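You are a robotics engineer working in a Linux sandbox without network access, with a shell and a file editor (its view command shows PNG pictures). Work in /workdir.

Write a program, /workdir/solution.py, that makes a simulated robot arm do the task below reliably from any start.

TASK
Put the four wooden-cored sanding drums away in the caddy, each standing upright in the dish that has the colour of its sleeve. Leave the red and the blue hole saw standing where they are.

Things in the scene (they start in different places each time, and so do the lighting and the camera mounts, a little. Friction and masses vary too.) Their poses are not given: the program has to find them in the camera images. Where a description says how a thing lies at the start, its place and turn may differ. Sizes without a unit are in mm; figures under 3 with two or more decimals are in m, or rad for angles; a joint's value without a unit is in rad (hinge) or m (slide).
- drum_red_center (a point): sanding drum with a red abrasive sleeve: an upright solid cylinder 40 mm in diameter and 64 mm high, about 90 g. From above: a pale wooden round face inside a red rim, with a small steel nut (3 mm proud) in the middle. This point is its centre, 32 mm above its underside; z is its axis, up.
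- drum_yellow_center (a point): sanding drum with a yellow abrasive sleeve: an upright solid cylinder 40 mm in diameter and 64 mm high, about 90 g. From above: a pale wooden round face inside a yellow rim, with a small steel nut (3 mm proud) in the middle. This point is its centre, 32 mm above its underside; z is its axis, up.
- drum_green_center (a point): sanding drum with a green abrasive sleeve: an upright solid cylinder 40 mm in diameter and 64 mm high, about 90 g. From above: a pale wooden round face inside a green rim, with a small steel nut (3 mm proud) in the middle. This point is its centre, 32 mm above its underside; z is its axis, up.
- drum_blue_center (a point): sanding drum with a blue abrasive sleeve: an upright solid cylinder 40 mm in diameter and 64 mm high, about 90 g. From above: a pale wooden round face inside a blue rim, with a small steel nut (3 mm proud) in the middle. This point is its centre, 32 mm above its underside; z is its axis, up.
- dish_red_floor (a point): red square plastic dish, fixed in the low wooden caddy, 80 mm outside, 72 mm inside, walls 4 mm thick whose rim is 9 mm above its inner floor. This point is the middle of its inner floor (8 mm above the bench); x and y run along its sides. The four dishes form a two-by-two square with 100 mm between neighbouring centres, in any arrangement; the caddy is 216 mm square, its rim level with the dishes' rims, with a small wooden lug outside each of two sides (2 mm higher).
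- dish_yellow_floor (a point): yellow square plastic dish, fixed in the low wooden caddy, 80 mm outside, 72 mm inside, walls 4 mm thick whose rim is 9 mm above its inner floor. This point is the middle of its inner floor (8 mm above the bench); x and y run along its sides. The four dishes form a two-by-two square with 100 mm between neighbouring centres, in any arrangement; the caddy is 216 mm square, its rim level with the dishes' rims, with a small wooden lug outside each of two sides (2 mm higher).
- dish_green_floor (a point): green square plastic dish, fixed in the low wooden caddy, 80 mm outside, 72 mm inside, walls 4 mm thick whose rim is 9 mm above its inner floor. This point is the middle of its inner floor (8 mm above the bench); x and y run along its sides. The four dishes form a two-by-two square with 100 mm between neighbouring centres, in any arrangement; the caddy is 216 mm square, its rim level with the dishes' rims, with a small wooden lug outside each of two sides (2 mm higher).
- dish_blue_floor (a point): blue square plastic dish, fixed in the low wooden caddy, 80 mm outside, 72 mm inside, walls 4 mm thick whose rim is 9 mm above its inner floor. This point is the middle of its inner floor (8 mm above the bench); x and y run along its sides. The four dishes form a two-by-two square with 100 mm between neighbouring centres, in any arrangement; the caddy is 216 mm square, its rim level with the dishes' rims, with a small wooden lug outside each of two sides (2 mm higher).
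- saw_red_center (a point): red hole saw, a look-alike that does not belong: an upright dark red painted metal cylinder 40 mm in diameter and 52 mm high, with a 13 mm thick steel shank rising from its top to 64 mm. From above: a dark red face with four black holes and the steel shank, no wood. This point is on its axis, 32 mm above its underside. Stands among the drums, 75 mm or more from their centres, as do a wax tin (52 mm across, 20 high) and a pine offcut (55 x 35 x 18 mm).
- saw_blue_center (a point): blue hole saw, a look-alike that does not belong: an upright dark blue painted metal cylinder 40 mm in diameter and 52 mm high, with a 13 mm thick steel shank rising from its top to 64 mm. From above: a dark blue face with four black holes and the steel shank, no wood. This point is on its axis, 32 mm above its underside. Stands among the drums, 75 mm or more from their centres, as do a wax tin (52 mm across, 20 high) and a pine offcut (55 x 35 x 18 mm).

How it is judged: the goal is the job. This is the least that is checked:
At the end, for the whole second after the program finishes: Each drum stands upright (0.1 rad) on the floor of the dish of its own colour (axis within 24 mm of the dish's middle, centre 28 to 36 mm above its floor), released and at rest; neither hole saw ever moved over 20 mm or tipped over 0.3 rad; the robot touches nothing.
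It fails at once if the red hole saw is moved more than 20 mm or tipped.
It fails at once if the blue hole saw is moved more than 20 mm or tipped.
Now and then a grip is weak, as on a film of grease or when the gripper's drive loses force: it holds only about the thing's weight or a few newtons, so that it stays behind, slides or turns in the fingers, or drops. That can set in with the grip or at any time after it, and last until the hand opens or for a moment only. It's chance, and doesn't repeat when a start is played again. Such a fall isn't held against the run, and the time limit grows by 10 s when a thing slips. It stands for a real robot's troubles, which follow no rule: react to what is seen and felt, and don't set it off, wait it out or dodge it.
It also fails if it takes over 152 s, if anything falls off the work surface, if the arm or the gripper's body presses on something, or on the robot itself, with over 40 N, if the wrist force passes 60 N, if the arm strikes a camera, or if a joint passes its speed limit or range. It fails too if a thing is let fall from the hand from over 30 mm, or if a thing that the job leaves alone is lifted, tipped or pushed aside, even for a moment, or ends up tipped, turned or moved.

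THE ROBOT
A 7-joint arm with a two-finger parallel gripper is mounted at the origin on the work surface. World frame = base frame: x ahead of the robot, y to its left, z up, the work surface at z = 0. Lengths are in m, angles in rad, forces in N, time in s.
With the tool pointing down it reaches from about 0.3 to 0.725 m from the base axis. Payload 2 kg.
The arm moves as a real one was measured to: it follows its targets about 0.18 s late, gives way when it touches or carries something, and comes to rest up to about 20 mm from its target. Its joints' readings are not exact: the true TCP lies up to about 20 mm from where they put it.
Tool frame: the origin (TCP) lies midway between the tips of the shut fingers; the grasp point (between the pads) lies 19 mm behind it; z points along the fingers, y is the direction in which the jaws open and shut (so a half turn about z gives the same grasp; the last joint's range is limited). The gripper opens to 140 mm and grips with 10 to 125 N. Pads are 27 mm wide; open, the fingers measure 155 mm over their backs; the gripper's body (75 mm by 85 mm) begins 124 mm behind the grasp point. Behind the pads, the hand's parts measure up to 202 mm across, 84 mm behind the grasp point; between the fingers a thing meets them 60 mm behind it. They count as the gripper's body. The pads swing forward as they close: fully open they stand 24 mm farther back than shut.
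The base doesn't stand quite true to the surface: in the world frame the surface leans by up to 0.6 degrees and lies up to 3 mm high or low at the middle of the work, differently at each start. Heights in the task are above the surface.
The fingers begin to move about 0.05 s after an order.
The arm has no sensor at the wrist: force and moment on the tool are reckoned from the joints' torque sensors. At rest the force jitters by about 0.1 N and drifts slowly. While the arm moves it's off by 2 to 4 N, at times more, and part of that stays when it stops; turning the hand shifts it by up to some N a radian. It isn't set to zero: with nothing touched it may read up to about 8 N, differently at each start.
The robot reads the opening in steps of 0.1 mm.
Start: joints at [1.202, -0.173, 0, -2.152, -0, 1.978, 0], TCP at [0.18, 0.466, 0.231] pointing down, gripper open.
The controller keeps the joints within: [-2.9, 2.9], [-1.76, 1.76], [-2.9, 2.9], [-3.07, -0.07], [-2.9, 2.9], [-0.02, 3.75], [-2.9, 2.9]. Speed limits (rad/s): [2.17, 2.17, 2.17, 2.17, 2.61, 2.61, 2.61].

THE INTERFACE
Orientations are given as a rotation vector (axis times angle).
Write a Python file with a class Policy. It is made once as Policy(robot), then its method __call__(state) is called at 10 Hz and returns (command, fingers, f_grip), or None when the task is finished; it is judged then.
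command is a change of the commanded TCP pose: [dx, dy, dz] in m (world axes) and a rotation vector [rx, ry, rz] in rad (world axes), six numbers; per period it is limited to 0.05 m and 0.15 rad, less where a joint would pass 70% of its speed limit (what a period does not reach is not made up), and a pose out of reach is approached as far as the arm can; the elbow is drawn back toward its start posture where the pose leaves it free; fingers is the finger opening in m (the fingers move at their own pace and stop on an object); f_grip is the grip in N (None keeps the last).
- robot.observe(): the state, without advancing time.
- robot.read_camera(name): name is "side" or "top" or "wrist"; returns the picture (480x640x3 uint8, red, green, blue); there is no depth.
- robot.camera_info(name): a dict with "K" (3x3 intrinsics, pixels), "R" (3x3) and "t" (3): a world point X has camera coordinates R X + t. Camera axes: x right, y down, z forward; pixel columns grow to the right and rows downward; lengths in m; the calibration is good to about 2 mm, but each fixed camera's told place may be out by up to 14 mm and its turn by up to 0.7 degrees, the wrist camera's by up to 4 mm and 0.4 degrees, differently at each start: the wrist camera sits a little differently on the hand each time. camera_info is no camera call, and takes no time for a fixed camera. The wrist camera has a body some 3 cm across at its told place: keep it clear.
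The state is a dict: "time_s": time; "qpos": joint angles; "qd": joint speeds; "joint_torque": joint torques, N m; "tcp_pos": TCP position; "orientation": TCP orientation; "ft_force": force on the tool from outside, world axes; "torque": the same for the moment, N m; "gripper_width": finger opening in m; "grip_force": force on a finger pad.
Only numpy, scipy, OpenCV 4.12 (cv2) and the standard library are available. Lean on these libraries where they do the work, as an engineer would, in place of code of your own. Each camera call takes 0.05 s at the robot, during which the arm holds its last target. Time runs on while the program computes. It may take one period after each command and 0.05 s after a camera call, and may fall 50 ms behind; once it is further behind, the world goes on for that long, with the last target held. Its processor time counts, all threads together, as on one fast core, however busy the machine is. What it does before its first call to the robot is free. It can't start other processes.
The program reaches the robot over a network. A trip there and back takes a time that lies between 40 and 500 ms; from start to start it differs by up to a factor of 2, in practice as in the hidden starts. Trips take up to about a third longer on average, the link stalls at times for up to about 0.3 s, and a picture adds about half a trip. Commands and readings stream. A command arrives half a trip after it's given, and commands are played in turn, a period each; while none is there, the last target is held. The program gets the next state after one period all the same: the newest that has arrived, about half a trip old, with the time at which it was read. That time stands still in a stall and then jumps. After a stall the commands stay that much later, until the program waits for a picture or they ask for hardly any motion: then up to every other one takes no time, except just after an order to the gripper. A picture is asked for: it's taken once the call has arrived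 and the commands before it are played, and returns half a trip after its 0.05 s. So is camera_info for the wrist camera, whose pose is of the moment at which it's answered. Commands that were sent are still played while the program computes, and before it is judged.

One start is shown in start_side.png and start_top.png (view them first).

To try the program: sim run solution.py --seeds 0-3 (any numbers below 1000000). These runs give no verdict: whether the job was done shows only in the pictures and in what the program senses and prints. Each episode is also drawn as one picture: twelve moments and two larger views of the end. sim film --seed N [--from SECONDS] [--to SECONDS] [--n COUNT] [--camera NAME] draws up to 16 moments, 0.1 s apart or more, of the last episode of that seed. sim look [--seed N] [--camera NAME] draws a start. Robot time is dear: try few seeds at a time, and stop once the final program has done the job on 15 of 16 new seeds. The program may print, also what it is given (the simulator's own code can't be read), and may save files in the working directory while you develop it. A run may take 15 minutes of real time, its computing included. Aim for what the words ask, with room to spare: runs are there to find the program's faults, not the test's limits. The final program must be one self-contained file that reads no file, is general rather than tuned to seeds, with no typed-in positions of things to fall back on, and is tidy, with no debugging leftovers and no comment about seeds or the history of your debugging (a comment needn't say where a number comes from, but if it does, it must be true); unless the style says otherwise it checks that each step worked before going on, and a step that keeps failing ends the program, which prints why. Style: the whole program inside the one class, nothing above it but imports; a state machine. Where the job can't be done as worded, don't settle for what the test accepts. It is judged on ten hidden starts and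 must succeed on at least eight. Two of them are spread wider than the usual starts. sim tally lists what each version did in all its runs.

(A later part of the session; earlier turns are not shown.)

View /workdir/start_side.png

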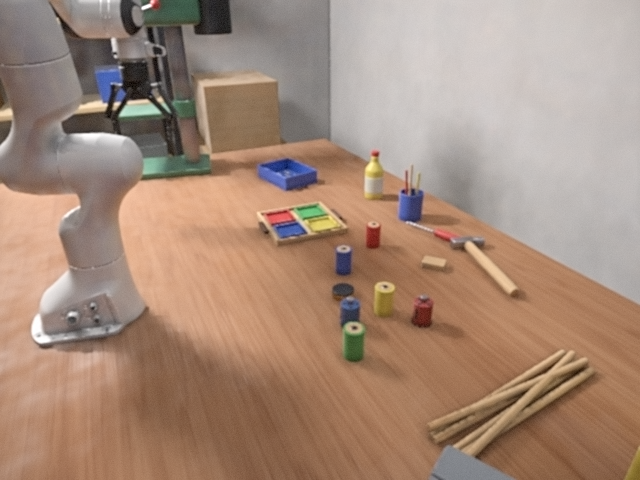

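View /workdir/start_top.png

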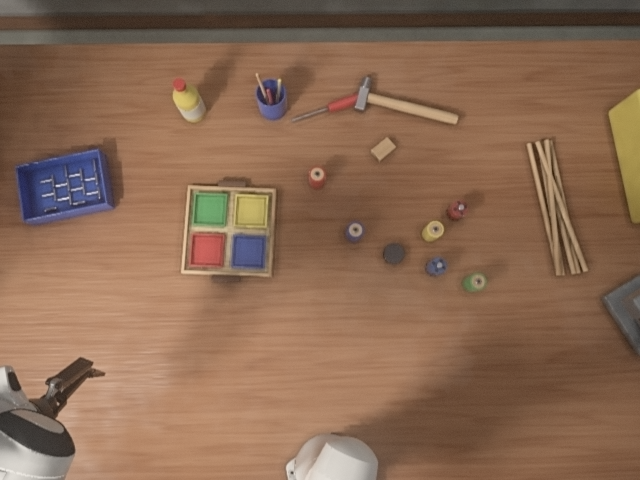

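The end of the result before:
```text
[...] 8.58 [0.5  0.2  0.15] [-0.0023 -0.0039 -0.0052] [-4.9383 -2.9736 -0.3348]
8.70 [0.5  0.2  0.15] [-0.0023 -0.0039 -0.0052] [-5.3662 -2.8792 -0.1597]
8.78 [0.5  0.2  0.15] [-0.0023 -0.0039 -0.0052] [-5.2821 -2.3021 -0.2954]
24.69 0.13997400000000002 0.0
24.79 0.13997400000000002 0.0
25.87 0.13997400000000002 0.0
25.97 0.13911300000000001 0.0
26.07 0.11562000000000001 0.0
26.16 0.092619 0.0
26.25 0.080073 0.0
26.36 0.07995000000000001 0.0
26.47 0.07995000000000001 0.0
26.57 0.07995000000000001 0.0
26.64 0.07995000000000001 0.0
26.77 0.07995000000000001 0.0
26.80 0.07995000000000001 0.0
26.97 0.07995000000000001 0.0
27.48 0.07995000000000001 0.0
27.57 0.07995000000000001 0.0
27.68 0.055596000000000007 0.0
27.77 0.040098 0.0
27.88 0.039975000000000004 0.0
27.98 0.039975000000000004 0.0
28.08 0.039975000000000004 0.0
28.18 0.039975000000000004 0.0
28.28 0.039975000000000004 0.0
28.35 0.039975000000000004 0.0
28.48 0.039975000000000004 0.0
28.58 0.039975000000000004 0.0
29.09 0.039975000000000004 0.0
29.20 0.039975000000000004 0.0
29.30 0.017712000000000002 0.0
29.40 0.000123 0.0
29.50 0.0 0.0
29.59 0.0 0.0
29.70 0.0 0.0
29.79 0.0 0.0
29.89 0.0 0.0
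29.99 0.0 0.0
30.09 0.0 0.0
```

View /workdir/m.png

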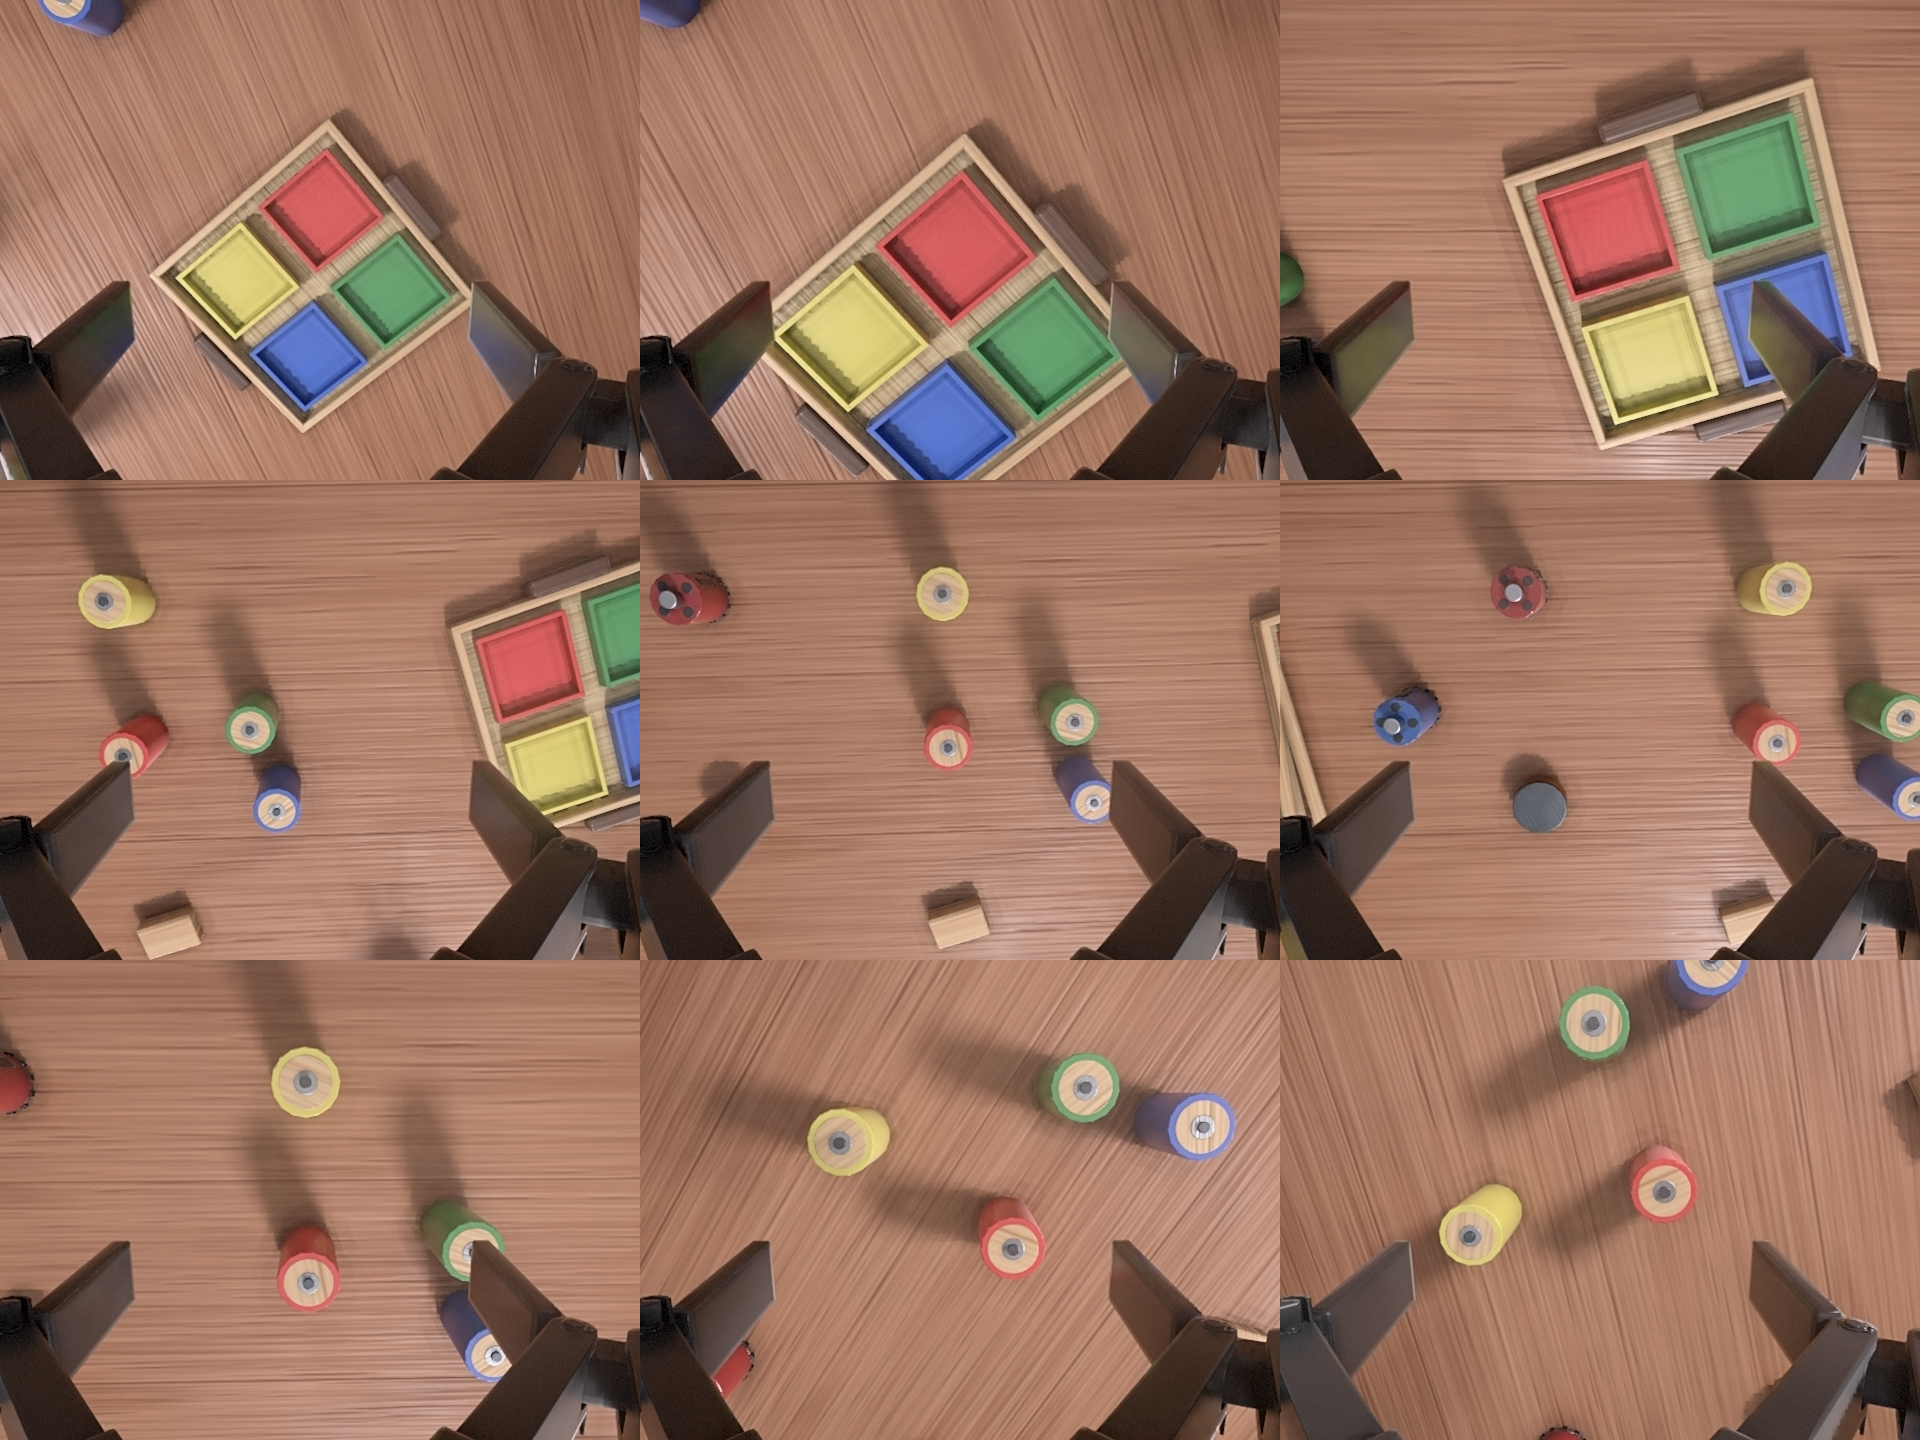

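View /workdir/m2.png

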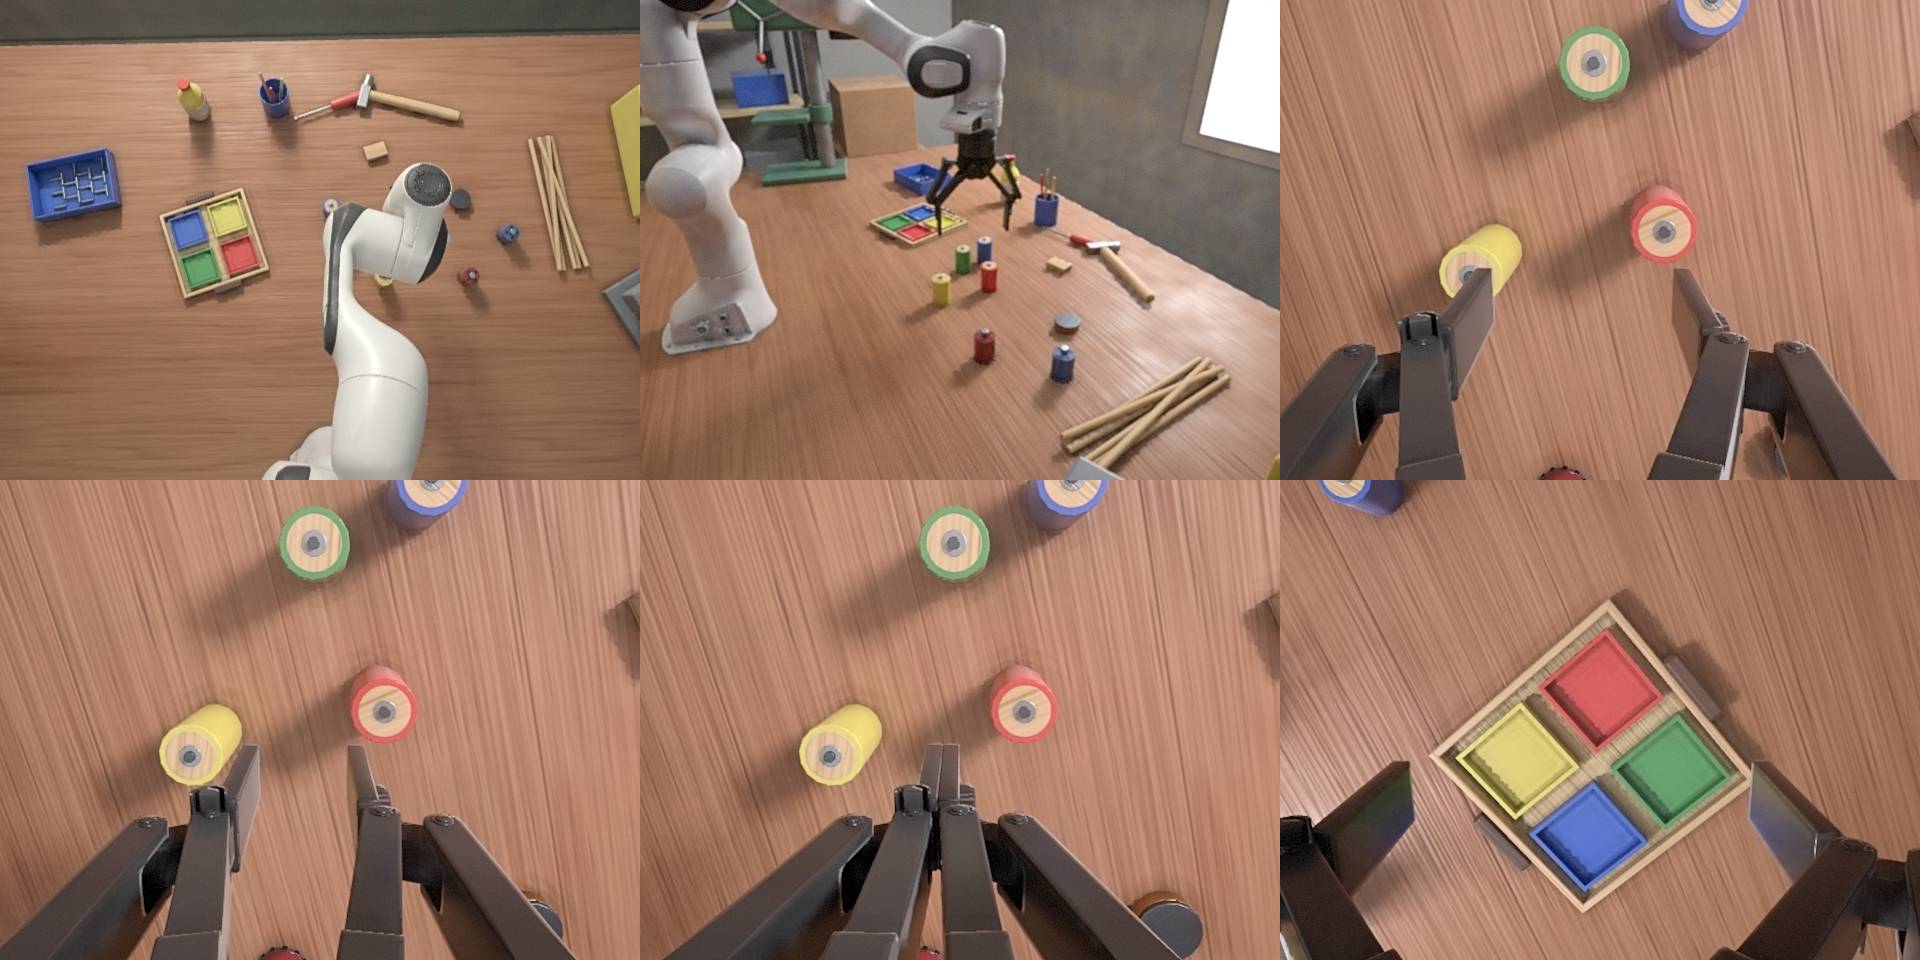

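```bash
cd /workdir; cat > an1.py <<'E'
import cv2,numpy as np,pickle,glob
np.set_printoptions(precision=4,suppress=True,linewidth=200)
log,sh=pickle.load(open(sorted(glob.glob('data/probe*'))[0],'rb'))
im=sh[10][1]
ims=[im[20:340,150:630], sh[8][1][60:380,80:560], sh[5][1][60:380,160:640], cv2.resize(sh[0][1][150:310,290:530],None,fx=2,fy=2,interpolation=cv2.INTER_CUBIC)]
rows=[]
for i in ims:
    h=cv2.cvtColor(i,cv2.COLOR_RGB2HSV_FULL)
    H=np.clip((h[...,0].astype(int)+15)%256*4,0,255).astype(np.uint8)
    rows.append(np.hstack([i[...,::-1],cv2.applyColorMap(H,cv2.COLORMAP_TURBO),cv2.applyColorMap(h[...,1],cv2.COLORMAP_TURBO)]))
cv2.imwrite('m.png',np.vstack(rows))
hs=cv2.cvtColor(im,cv2.COLOR_RGB2HSV)
for x in range(335,412,2): print(x,im[289,x],hs[289,x], im[182,x-174],hs[182,x-174], hs[167,x+188])
E
python3 an1.py
```

View /workdir/m.png

```text
335 [164 117  95] [ 10 107 164] [123  87  70] [ 10 110 123] [138  48  96]
337 [177 126 105] [  9 104 177] [128  93  74] [ 11 108 128] [130  57 103]
339 [177 110  94] [  6 120 177] [115  84  60] [ 13 122 115] [122  85 117]
341 [195 100  91] [  3 136 195] [132 108  66] [ 19 128 132] [117  87 185]
343 [218 104 101] [  1 137 218] [197 181 119] [ 24 101 197] [116  95 202]
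345 [207  99  93] [  2 140 207] [192 178 111] [ 25 108 192] [118  79 185]
347 [204 125 109] [  5 119 204] [182 162 106] [ 22 106 182] [139  29 167]
349 [229 181 153] [ 11  85 229] [184 157 117] [ 18  93 184] [ 11  48 225]
351 [221 184 151] [ 14  81 221] [184 152 120] [ 15  89 184] [ 14  65 231]
353 [221 186 153] [ 15  78 221] [185 152 121] [ 15  88 185] [ 15  68 231]
355 [223 188 155] [ 15  78 223] [188 154 123] [ 14  88 188] [ 14  69 233]
357 [221 186 154] [ 14  77 221] [189 155 124] [ 14  88 189] [ 15  68 232]
359 [214 182 153] [ 14  73 214] [186 155 126] [ 15  82 186] [ 14  67 222]
361 [190 165 147] [ 13  58 190] [168 144 124] [ 14  67 168] [ 13  53 205]
363 [129 116 111] [  8  36 129] [131 118 111] [ 11  39 131] [  8  27 177]
365 [122 114 116] [173  17 122] [126 121 122] [174  10 126] [163   8 211]
367 [106  99 102] [167  17 106] [100  97 100] [150   8 100] [155   9 172]
369 [104  97 101] [163  17 104] [89 87 90] [140   8  90] [163  19  96]
371 [105  98 102] [163  17 105] [91 88 92] [143  11  92] [159  13 138]
373 [109 103 107] [160  14 109] [94 91 95] [143  11  95] [141  13 141]
375 [104  98 102] [160  15 104] [92 89 93] [143  11  93] [137  15 154]
377 [99 93 99] [150  15  99] [93 90 94] [143  11  94] [137  15 154]
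379 [180 174 180] [150   9 180] [122 119 124] [138  10 124] [137  16 148]
381 [156 150 153] [165  10 156] [144 141 145] [143   7 145] [137  12 155]
383 [239 225 220] [  8  20 239] [148 142 142] [  0  10 148] [141   8 214]
385 [211 185 165] [ 13  56 211] [191 176 165] [ 13  35 191] [  0  11 242]
387 [217 183 154] [ 14  74 217] [197 172 148] [ 15  63 197] [ 11  39 220]
389 [218 182 150] [ 14  80 218] [210 180 150] [ 15  73 210] [ 13  60 233]
391 [218 181 148] [ 14  82 218] [216 184 152] [ 15  76 216] [ 14  71 227]
393 [215 178 145] [ 14  83 215] [217 184 152] [ 15  76 217] [ 14  72 228]
395 [220 179 147] [ 13  85 220] [216 183 150] [ 15  78 216] [ 14  68 237]
397 [245 185 160] [  9  88 245] [217 184 149] [ 15  80 217] [ 13  67 225]
399 [199 106  94] [  3 135 199] [223 195 149] [ 19  85 223] [  8  41 220]
401 [219 106 102] [  1 136 219] [217 196 132] [ 23 100 217] [133  33 199]
403 [217 111 105] [  2 132 217] [217 200 123] [ 25 110 217] [119  73 200]
405 [219 139 126] [  4 108 219] [217 200 120] [ 25 114 217] [121  68 198]
407 [181 123 103] [  8 110 181] [238 218 138] [ 24 107 238] [145  38 170]
409 [166 116  94] [  9 111 166] [235 212 134] [ 23 110 235] [  3  63 173]
411 [187 137 115] [  9  98 187] [234 210 133] [ 23 110 234] [  8  84 185]
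```

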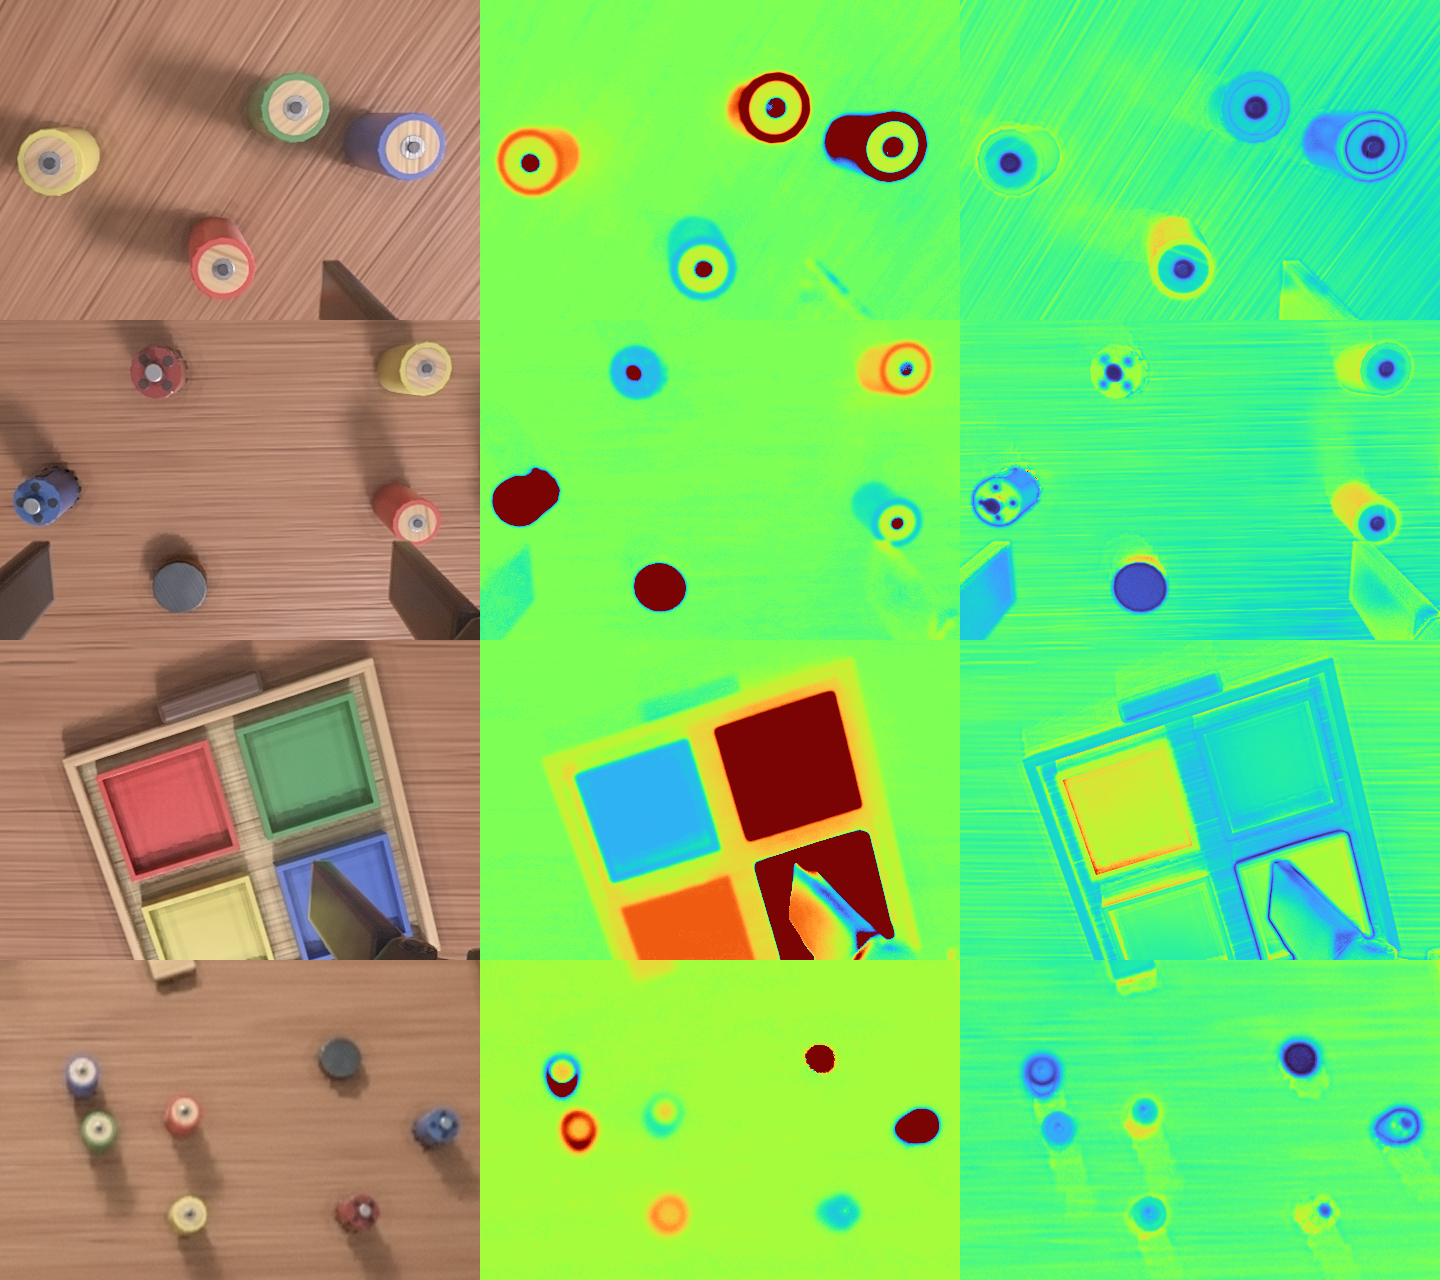

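```bash
cd /workdir; cat > an2.py <<'E'
import cv2,numpy as np,pickle,glob
from scipy.ndimage import map_coordinates as mc
from scipy.optimize import least_squares
np.set_printoptions(precision=4,suppress=True,linewidth=200)
log,sh=pickle.load(open(sorted(glob.glob('data/probe*'))[0],'rb'))
out=[]
for k,(n,im,ci,o) in enumerate(sh):
    if n!='wrist': continue
    K,R,t=[np.array(ci[x]) for x in 'KRt']; C=-R.T@t
    print(k,np.median(im[:280].reshape(-1,3),0))
    hs=cv2.cvtColor(im,cv2.COLOR_RGB2HSV)
    m=cv2.morphologyEx((hs[...,1]<40).astype(np.uint8),cv2.MORPH_OPEN,np.ones((5,5)))
    N,l,s,c=cv2.connectedComponentsWithStats(m)
    def back(uv,z):
        d=np.c_[uv,np.ones(len(uv))]@np.linalg.inv(K).T@R; return C+d*((z-C[2])/d[:,2:])
    def proj(X):
        p=(X@R.T+t)@K.T; return p[...,:2]/p[...,2:]
    for i in range(1,N):
        if not 50<s[i,4]<600: continue
        P=back(c[i:i+1],.064)[0]
        a=np.linspace(0,2*np.pi,48,endpoint=False); U=np.c_[np.cos(a),np.sin(a),0*a]; r=np.arange(.011,.024,.0001)
        uv=proj(P+U[:,None]*r[:,None]); S=np.stack([mc(im[...,j].astype(float),[uv[...,1],uv[...,0]],order=1) for j in range(3)],-1)
        S=S/S.sum(-1,keepdims=True)
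        w=np.median(S[:,:20],(0,1)); rim=np.median(S[:,68:76],(0,1))
        if np.linalg.norm(w-rim)<.03: continue
        f=(S-w)@(rim-w)/((rim-w)@(rim-w))
        e=r[np.argmax(f>.5,1)]; pts=P+U*e[:,None]
        ft=least_squares(lambda x:np.linalg.norm(pts[:,:2]-x[:2],axis=1)-x[2],[*P[:2],.016],loss='cauchy',f_scale=.0003)
        X=np.r_[ft.x[:2],.064]; X2=C+(X-C)*.016/ft.x[2]
        out.append((round(X[0]/.06),round(X[1]/.1),k,X,ft.x[2],X2,np.median(abs(ft.fun)),o['tcp_pos'][2]))
for x in sorted(out,key=lambda x:x[:3]): print(x[2:4],'%.5f'%x[4],x[5],'%.5f %.3f'%x[6:])
E
python3 an2.py
```

```text
2 [170. 123. 101.]
3 [167. 120.  99.]
4 [167. 119.  97.]
5 [167. 121.  99.]
6 [167. 121.  98.]
7 [166. 120.  98.]
8 [164. 119.  98.]
9 [171. 124. 102.]
10 [173. 127. 104.]
11 [173. 126. 103.]
14 [181. 132. 109.]
15 [185. 135. 111.]
16 [186. 136. 112.]
(11, array([ 0.3031, -0.2732,  0.064 ])) 0.01100 [ 0.202  -0.364  -0.0755] 0.00000 0.147
(11, array([ 0.2935, -0.276 ,  0.064 ])) 0.01100 [ 0.1881 -0.3681 -0.0755] 0.00000 0.147
(14, array([ 0.3266, -0.1898,  0.064 ])) 0.01101 [ 0.2364 -0.2426 -0.0751] 0.00001 0.147
(10, array([ 0.375 , -0.3233,  0.064 ])) 0.01100 [ 0.3343 -0.4332 -0.076 ] 0.00000 0.147
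(14, array([ 0.3436, -0.2912,  0.064 ])) 0.01100 [ 0.261  -0.3903 -0.0755] 0.00000 0.147
(14, array([ 0.33  , -0.2889,  0.064 ])) 0.01100 [ 0.2412 -0.3869 -0.0755] 0.00000 0.147
(15, array([ 0.3743, -0.2956,  0.064 ])) 0.01100 [ 0.3055 -0.3966 -0.0755] 0.00000 0.147
(16, array([ 0.3897, -0.29  ,  0.064 ])) 0.01100 [ 0.328  -0.3885 -0.0755] 0.00000 0.147
(15, array([ 0.3772, -0.1941,  0.064 ])) 0.01102 [ 0.3103 -0.2486 -0.0745] 0.00003 0.147
(7, array([ 0.4293, -0.3716,  0.064 ])) 0.01252 [ 0.4323 -0.4355 -0.0489] 0.00139 0.246
(10, array([ 0.3953, -0.3784,  0.064 ])) 0.01100 [ 0.3639 -0.5134 -0.076 ] 0.00000 0.147
(15, array([ 0.3998, -0.2958,  0.064 ])) 0.01100 [ 0.3427 -0.3969 -0.0755] 0.00000 0.147
(6, array([ 0.4345, -0.1576,  0.064 ])) 0.01552 [ 0.4349 -0.1627  0.0515] 0.00011 0.245
(7, array([ 0.4281, -0.157 ,  0.064 ])) 0.01528 [ 0.4286 -0.1577  0.0449] 0.00011 0.246
(8, array([ 0.4215, -0.1569,  0.064 ])) 0.01505 [ 0.4216 -0.1483  0.0383] 0.00010 0.246
(9, array([ 0.4272, -0.1536,  0.064 ])) 0.01568 [ 0.4272 -0.1538  0.0576] 0.00009 0.147
(10, array([ 0.4218, -0.1564,  0.064 ])) 0.01575 [ 0.4211 -0.1576  0.0591] 0.00012 0.147
(11, array([ 0.4173, -0.1546,  0.064 ])) 0.01568 [ 0.415  -0.1562  0.0577] 0.00014 0.147
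(14, array([ 0.4174, -0.1548,  0.064 ])) 0.01553 [ 0.4141 -0.1573  0.0547] 0.00017 0.147
(15, array([ 0.4173, -0.1546,  0.064 ])) 0.01571 [ 0.4153 -0.1561  0.0583] 0.00015 0.147
(16, array([ 0.4173, -0.1546,  0.064 ])) 0.01570 [ 0.4152 -0.1561  0.0582] 0.00012 0.147
(16, array([ 0.4203, -0.2021,  0.064 ])) 0.01103 [ 0.3729 -0.2602 -0.0742] 0.00004 0.147
(4, array([0.4111, 0.3293, 0.064 ])) 0.01192 [ 0.3917  0.3981 -0.0411] 0.00061 0.145
(15, array([ 0.4538, -0.1702,  0.064 ])) 0.01195 [ 0.4295 -0.203  -0.0399] 0.00066 0.147
(2, array([0.4695, 0.5013, 0.064 ])) 0.01100 [ 0.6159  0.5498 -0.1134] 0.00000 0.229
(2, array([0.4996, 0.5479, 0.064 ])) 0.01100 [ 0.6596  0.6177 -0.1134] 0.00000 0.229
(8, array([ 0.5308, -0.4712,  0.064 ])) 0.01464 [ 0.5411 -0.4877  0.0264] 0.00243 0.246
(6, array([ 0.5604, -0.156 ,  0.064 ])) 0.01639 [ 0.5571 -0.1521  0.0737] 0.00010 0.245
(7, array([ 0.553 , -0.1545,  0.064 ])) 0.01611 [ 0.5521 -0.1544  0.0667] 0.00007 0.246
(8, array([ 0.545 , -0.1539,  0.064 ])) 0.01575 [ 0.547  -0.1518  0.0577] 0.00013 0.246
(9, array([ 0.5529, -0.1505,  0.064 ])) 0.01626 [ 0.5508 -0.1504  0.0689] 0.00007 0.147
(10, array([ 0.5472, -0.1537,  0.064 ])) 0.01631 [ 0.5456 -0.1523  0.0698] 0.00005 0.147
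(11, array([ 0.5423, -0.1517,  0.064 ])) 0.01632 [ 0.542  -0.1502  0.07  ] 0.00004 0.147
(14, array([ 0.5423, -0.1517,  0.064 ])) 0.01631 [ 0.542  -0.1502  0.0698] 0.00004 0.147
(15, array([ 0.5423, -0.1517,  0.064 ])) 0.01630 [ 0.542  -0.1503  0.0696] 0.00004 0.147
(15, array([ 0.5275, -0.22  ,  0.064 ])) 0.01199 [ 0.5281 -0.269  -0.0386] 0.00099 0.147
(16, array([ 0.5423, -0.1517,  0.064 ])) 0.01631 [ 0.542  -0.1502  0.0698] 0.00004 0.147
(7, array([ 0.5314, -0.0502,  0.064 ])) 0.01573 [ 0.5334 -0.0486  0.057 ] 0.00006 0.246
(8, array([ 0.5241, -0.0519,  0.064 ])) 0.01100 [ 0.5718  0.0574 -0.1205] 0.00000 0.246
(6, array([ 0.5388, -0.0498,  0.064 ])) 0.01603 [ 0.5386 -0.0497  0.0647] 0.00009 0.245
(10, array([ 0.5253, -0.0483,  0.064 ])) 0.01607 [ 0.5251 -0.0484  0.0654] 0.00004 0.147
(11, array([ 0.5212, -0.0463,  0.064 ])) 0.01607 [ 0.5212 -0.0464  0.0654] 0.00003 0.147
(14, array([ 0.5211, -0.0463,  0.064 ])) 0.01607 [ 0.5211 -0.0464  0.0652] 0.00003 0.147
(15, array([ 0.5211, -0.0463,  0.064 ])) 0.01607 [ 0.5212 -0.0464  0.0654] 0.00003 0.147
(16, array([ 0.5211, -0.0463,  0.064 ])) 0.01607 [ 0.5212 -0.0464  0.0654] 0.00003 0.147
(5, array([0.5279, 0.3061, 0.064 ])) 0.01194 [ 0.5639  0.3412 -0.0403] 0.00062 0.145
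(7, array([ 0.6291, -0.4169,  0.064 ])) 0.01100 [ 0.7247 -0.5418 -0.1204] 0.00000 0.246
(9, array([ 0.5782, -0.3449,  0.064 ])) 0.01100 [ 0.6477 -0.435  -0.0763] 0.00000 0.147
(5, array([ 0.5787, -0.0057,  0.064 ])) 0.01100 [ 0.6498 -0.1007 -0.0752] 0.00000 0.145
(6, array([ 0.6113, -0.0302,  0.064 ])) 0.01600 [ 0.6113 -0.0302  0.064 ] 0.00010 0.245
(7, array([ 0.6029, -0.0303,  0.064 ])) 0.01561 [ 0.6075 -0.0275  0.0538] 0.00012 0.246
(8, array([ 0.5948, -0.0339,  0.064 ])) 0.01100 [ 0.6747  0.0836 -0.1205] 0.00000 0.246
(9, array([ 0.6025, -0.0257,  0.064 ])) 0.01479 [ 0.617  -0.0159  0.0388] 0.00056 0.147
(10, array([ 0.5969, -0.0283,  0.064 ])) 0.01598 [ 0.5972 -0.0282  0.0635] 0.00008 0.147
(11, array([ 0.592 , -0.0299,  0.064 ])) 0.01100 [ 0.6222 -0.0101 -0.0755] 0.00000 0.147
(14, array([ 0.5921, -0.0299,  0.064 ])) 0.01100 [ 0.6224 -0.0101 -0.0755] 0.00000 0.147
(15, array([ 0.592 , -0.0299,  0.064 ])) 0.01100 [ 0.6222 -0.0101 -0.0755] 0.00000 0.147
(16, array([ 0.592 , -0.0299,  0.064 ])) 0.01100 [ 0.6222 -0.0101 -0.0755] 0.00000 0.147
(8, array([ 0.6332, -0.5745,  0.064 ])) 0.01100 [ 0.7305 -0.7027 -0.1205] 0.00000 0.246
(9, array([ 0.6337, -0.3553,  0.064 ])) 0.01100 [ 0.7283 -0.4502 -0.0763] 0.00000 0.147
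(11, array([ 0.6788, -0.3531,  0.064 ])) 0.01100 [ 0.7484 -0.4803 -0.0755] 0.00000 0.147
(6, array([ 0.6301, -0.2634,  0.064 ])) 0.01100 [ 0.7244 -0.3865 -0.1199] 0.00000 0.245
(6, array([ 0.644 , -0.2693,  0.064 ])) 0.01100 [ 0.7447 -0.3951 -0.1199] 0.00000 0.245
(6, array([ 0.6393, -0.2322,  0.064 ])) 0.01100 [ 0.7379 -0.341  -0.1199] 0.00000 0.245
(5, array([ 0.6362, -0.0146,  0.064 ])) 0.01100 [ 0.7334 -0.1136 -0.0752] 0.00000 0.145
(8, array([ 0.7037, -0.5888,  0.064 ])) 0.01100 [ 0.8331 -0.7235 -0.1205] 0.00000 0.246
(7, array([ 0.7061, -0.4345,  0.064 ])) 0.01100 [ 0.8367 -0.5675 -0.1204] 0.00000 0.246
(6, array([ 0.706 , -0.2797,  0.064 ])) 0.01100 [ 0.8349 -0.4102 -0.1199] 0.00000 0.245
(4, array([0.7163, 0.199 , 0.064 ])) 0.01100 [ 0.8294  0.2311 -0.0756] 0.00000 0.145
(4, array([0.738 , 0.2386, 0.064 ])) 0.01100 [ 0.8609  0.2887 -0.0756] 0.00000 0.145
(3, array([0.8038, 0.2162, 0.064 ])) 0.01100 [ 0.9582  0.2568 -0.1209] 0.00000 0.246
(3, array([0.8154, 0.2304, 0.064 ])) 0.01100 [ 0.9751  0.2773 -0.1209] 0.00000 0.246
(3, array([0.8452, 0.2834, 0.064 ])) 0.01100 [ 1.0185  0.3545 -0.1209] 0.00000 0.246
(3, array([0.8644, 0.3151, 0.064 ])) 0.01100 [ 1.0464  0.4007 -0.1209] 0.00000 0.246
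/workdir/an2.py:23: RuntimeWarning: invalid value encountered in divide
  S=S/S.sum(-1,keepdims=True)
```

```bash
cd /workdir; cat > an3.py <<'E'
import cv2,numpy as np,pickle,glob
from scipy.ndimage import map_coordinates as mc
from scipy.optimize import least_squares
from scipy.spatial.transform import Rotation as Rot
np.set_printoptions(precision=4,suppress=True,linewidth=200)
log,sh=pickle.load(open(sorted(glob.glob('data/probe*'))[0],'rb'))
# yaw-derived offset
A=[];b=[]
for k,p in zip((9,10,11),[(.5529,-.1505),(.5472,-.1537),(.5423,-.1517)]):
    Rt=Rot.from_rotvec(sh[k][3]['orientation']).as_matrix(); A.append(np.c_[np.eye(2),Rt[:2,:2]]); b+=p
print('seen-true in tool',np.linalg.lstsq(np.vstack(A),b)[0])
tiles=[]
for k,w,dz in ((11,.14,-.024),(14,.08,-.006),(15,.04,-.001),(16,0,0)):
    n,im,ci,o=sh[k]; K,R,t=[np.array(ci[x]) for x in 'KRt']
    Rt=Rot.from_rotvec(o['orientation']).as_matrix()
    big=cv2.resize(im[...,::-1],None,fx=3,fy=3,interpolation=cv2.INTER_CUBIC)
    for s in(-1,1):
        X=np.array([[-.0135,s*(w/2+.007),dz-.06],[-.0135,s*(w/2+.007),dz],[-.0135,s*w/2,dz],[.0135,s*w/2,dz],[.0135,s*w/2,dz-.06]])@Rt.T+o['tcp_pos']
        p=(X@R.T+t)@K.T; p=p[:,:2]/p[:,2:]; print(p[2:4].ravel())
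        cv2.polylines(big,[np.int32(p*3+1)],False,(0,255,0),1)
    tiles.append(big[750:1150])
cv2.imwrite('m.png',np.vstack(tiles))
# edge estimators
D={'r':(.5529,-.1505),'y':(.4272,-.1536),'g':(.5314,-.047),'b':(.60,-.028)}
for k,names in ((6,'rygb'),(7,'rygb'),(10,'rygb'),(11,'ryg')):
  n,im,ci,o=sh[k]; K,R,t=[np.array(ci[x]) for x in 'KRt']; C=-R.T@t
  def proj(X):
        p=(X@R.T+t)@K.T; return p[...,:2]/p[...,2:]
  hs=cv2.cvtColor(im,cv2.COLOR_RGB2HSV)
  m=cv2.morphologyEx((hs[...,1]<40).astype(np.uint8),cv2.MORPH_OPEN,np.ones((5,5)))
  N,l,s,c=cv2.connectedComponentsWithStats(m)
  d=np.c_[c,np.ones(len(c))]@np.linalg.inv(K).T@R; PP=C+d*((.065-C[2])/d[:,2:])
  for nm in names:
    res=[]
    for mode in ('chroma','rgb','lin','luma'):
      P=PP[np.argmin(np.linalg.norm(PP[:,:2]-D[nm],axis=1))].copy();P[2]=.064
      for it in range(2):
        a=np.linspace(0,2*np.pi,48,endpoint=False); U=np.c_[np.cos(a),np.sin(a),0*a]; r=np.arange(.011,.024,.00005)
        uv=proj(P+U[:,None]*r[:,None]); S=np.stack([mc(im[...,j].astype(float),[uv[...,1],uv[...,0]],order=1) for j in range(3)],-1)
        if mode=='chroma':S=S/S.sum(-1,keepdims=True)
        if mode=='lin':S=S**2.2
        if mode=='luma':S=S@np.array([[.3],[.59],[.11]])
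        w=np.median(S[:,:40],(0,1)); rim=np.median(S[:,136:152],(0,1))
        f=(S-w)@(rim-w)/((rim-w)@(rim-w))
        e=r[np.argmax(f>.5,1)]; pts=P+U*e[:,None]
        ft=least_squares(lambda x:np.linalg.norm(pts[:,:2]-x[:2],axis=1)-x[2],[*P[:2],.016],loss='cauchy',f_scale=.0003); P[:2]=ft.x[:2]
      res.append(ft.x[2]*1000)
    print(k,nm,np.array(res))
E
python3 an3.py
```

View /workdir/m.png

```text
seen-true in tool [ 0.5471 -0.1469  0.0057  0.0037]
[478.9843 272.3114 474.2352 333.0808]
[138.3934 272.153  143.7483 332.9348]
[399.3984 259.7199 397.1885 316.2976]
[219.7221 259.6355 222.4443 316.2194]
[353.7601 256.5493 352.8218 312.0638]
[265.7973 256.5072 267.2246 312.0246]
[309.82   255.9128 310.0631 311.2196]
[309.82   255.9128 310.0631 311.2196]
6 r [16.3649 16.3481 16.2582 16.3565]
6 y [15.5146 15.7224 16.0869 16.2623]
6 g [16.0417 16.0097 15.8734 16.0563]
6 b [16.0123 16.1288 15.9665 16.1999]
7 r [16.1036 16.0775 16.0048 16.1056]
7 y [15.2552 15.5526 15.8508 16.063 ]
7 g [15.7413 15.7042 15.5823 15.7403]
7 b [15.6367 15.8359 15.6973 15.8872]
10 r [16.2943 16.1951 16.1104 16.1979]
10 y [15.7246 16.1293 16.2353 16.1714]
10 g [16.0468 15.8225 15.7071 15.7969]
10 b [15.9702 15.8513 15.7576 15.8678]
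11 r [16.3052 16.1974 16.1013 16.1935]
11 y [15.6702 15.8612 16.1197 16.237 ]
11 g [16.0591 15.8253 15.7251 15.8184]
```

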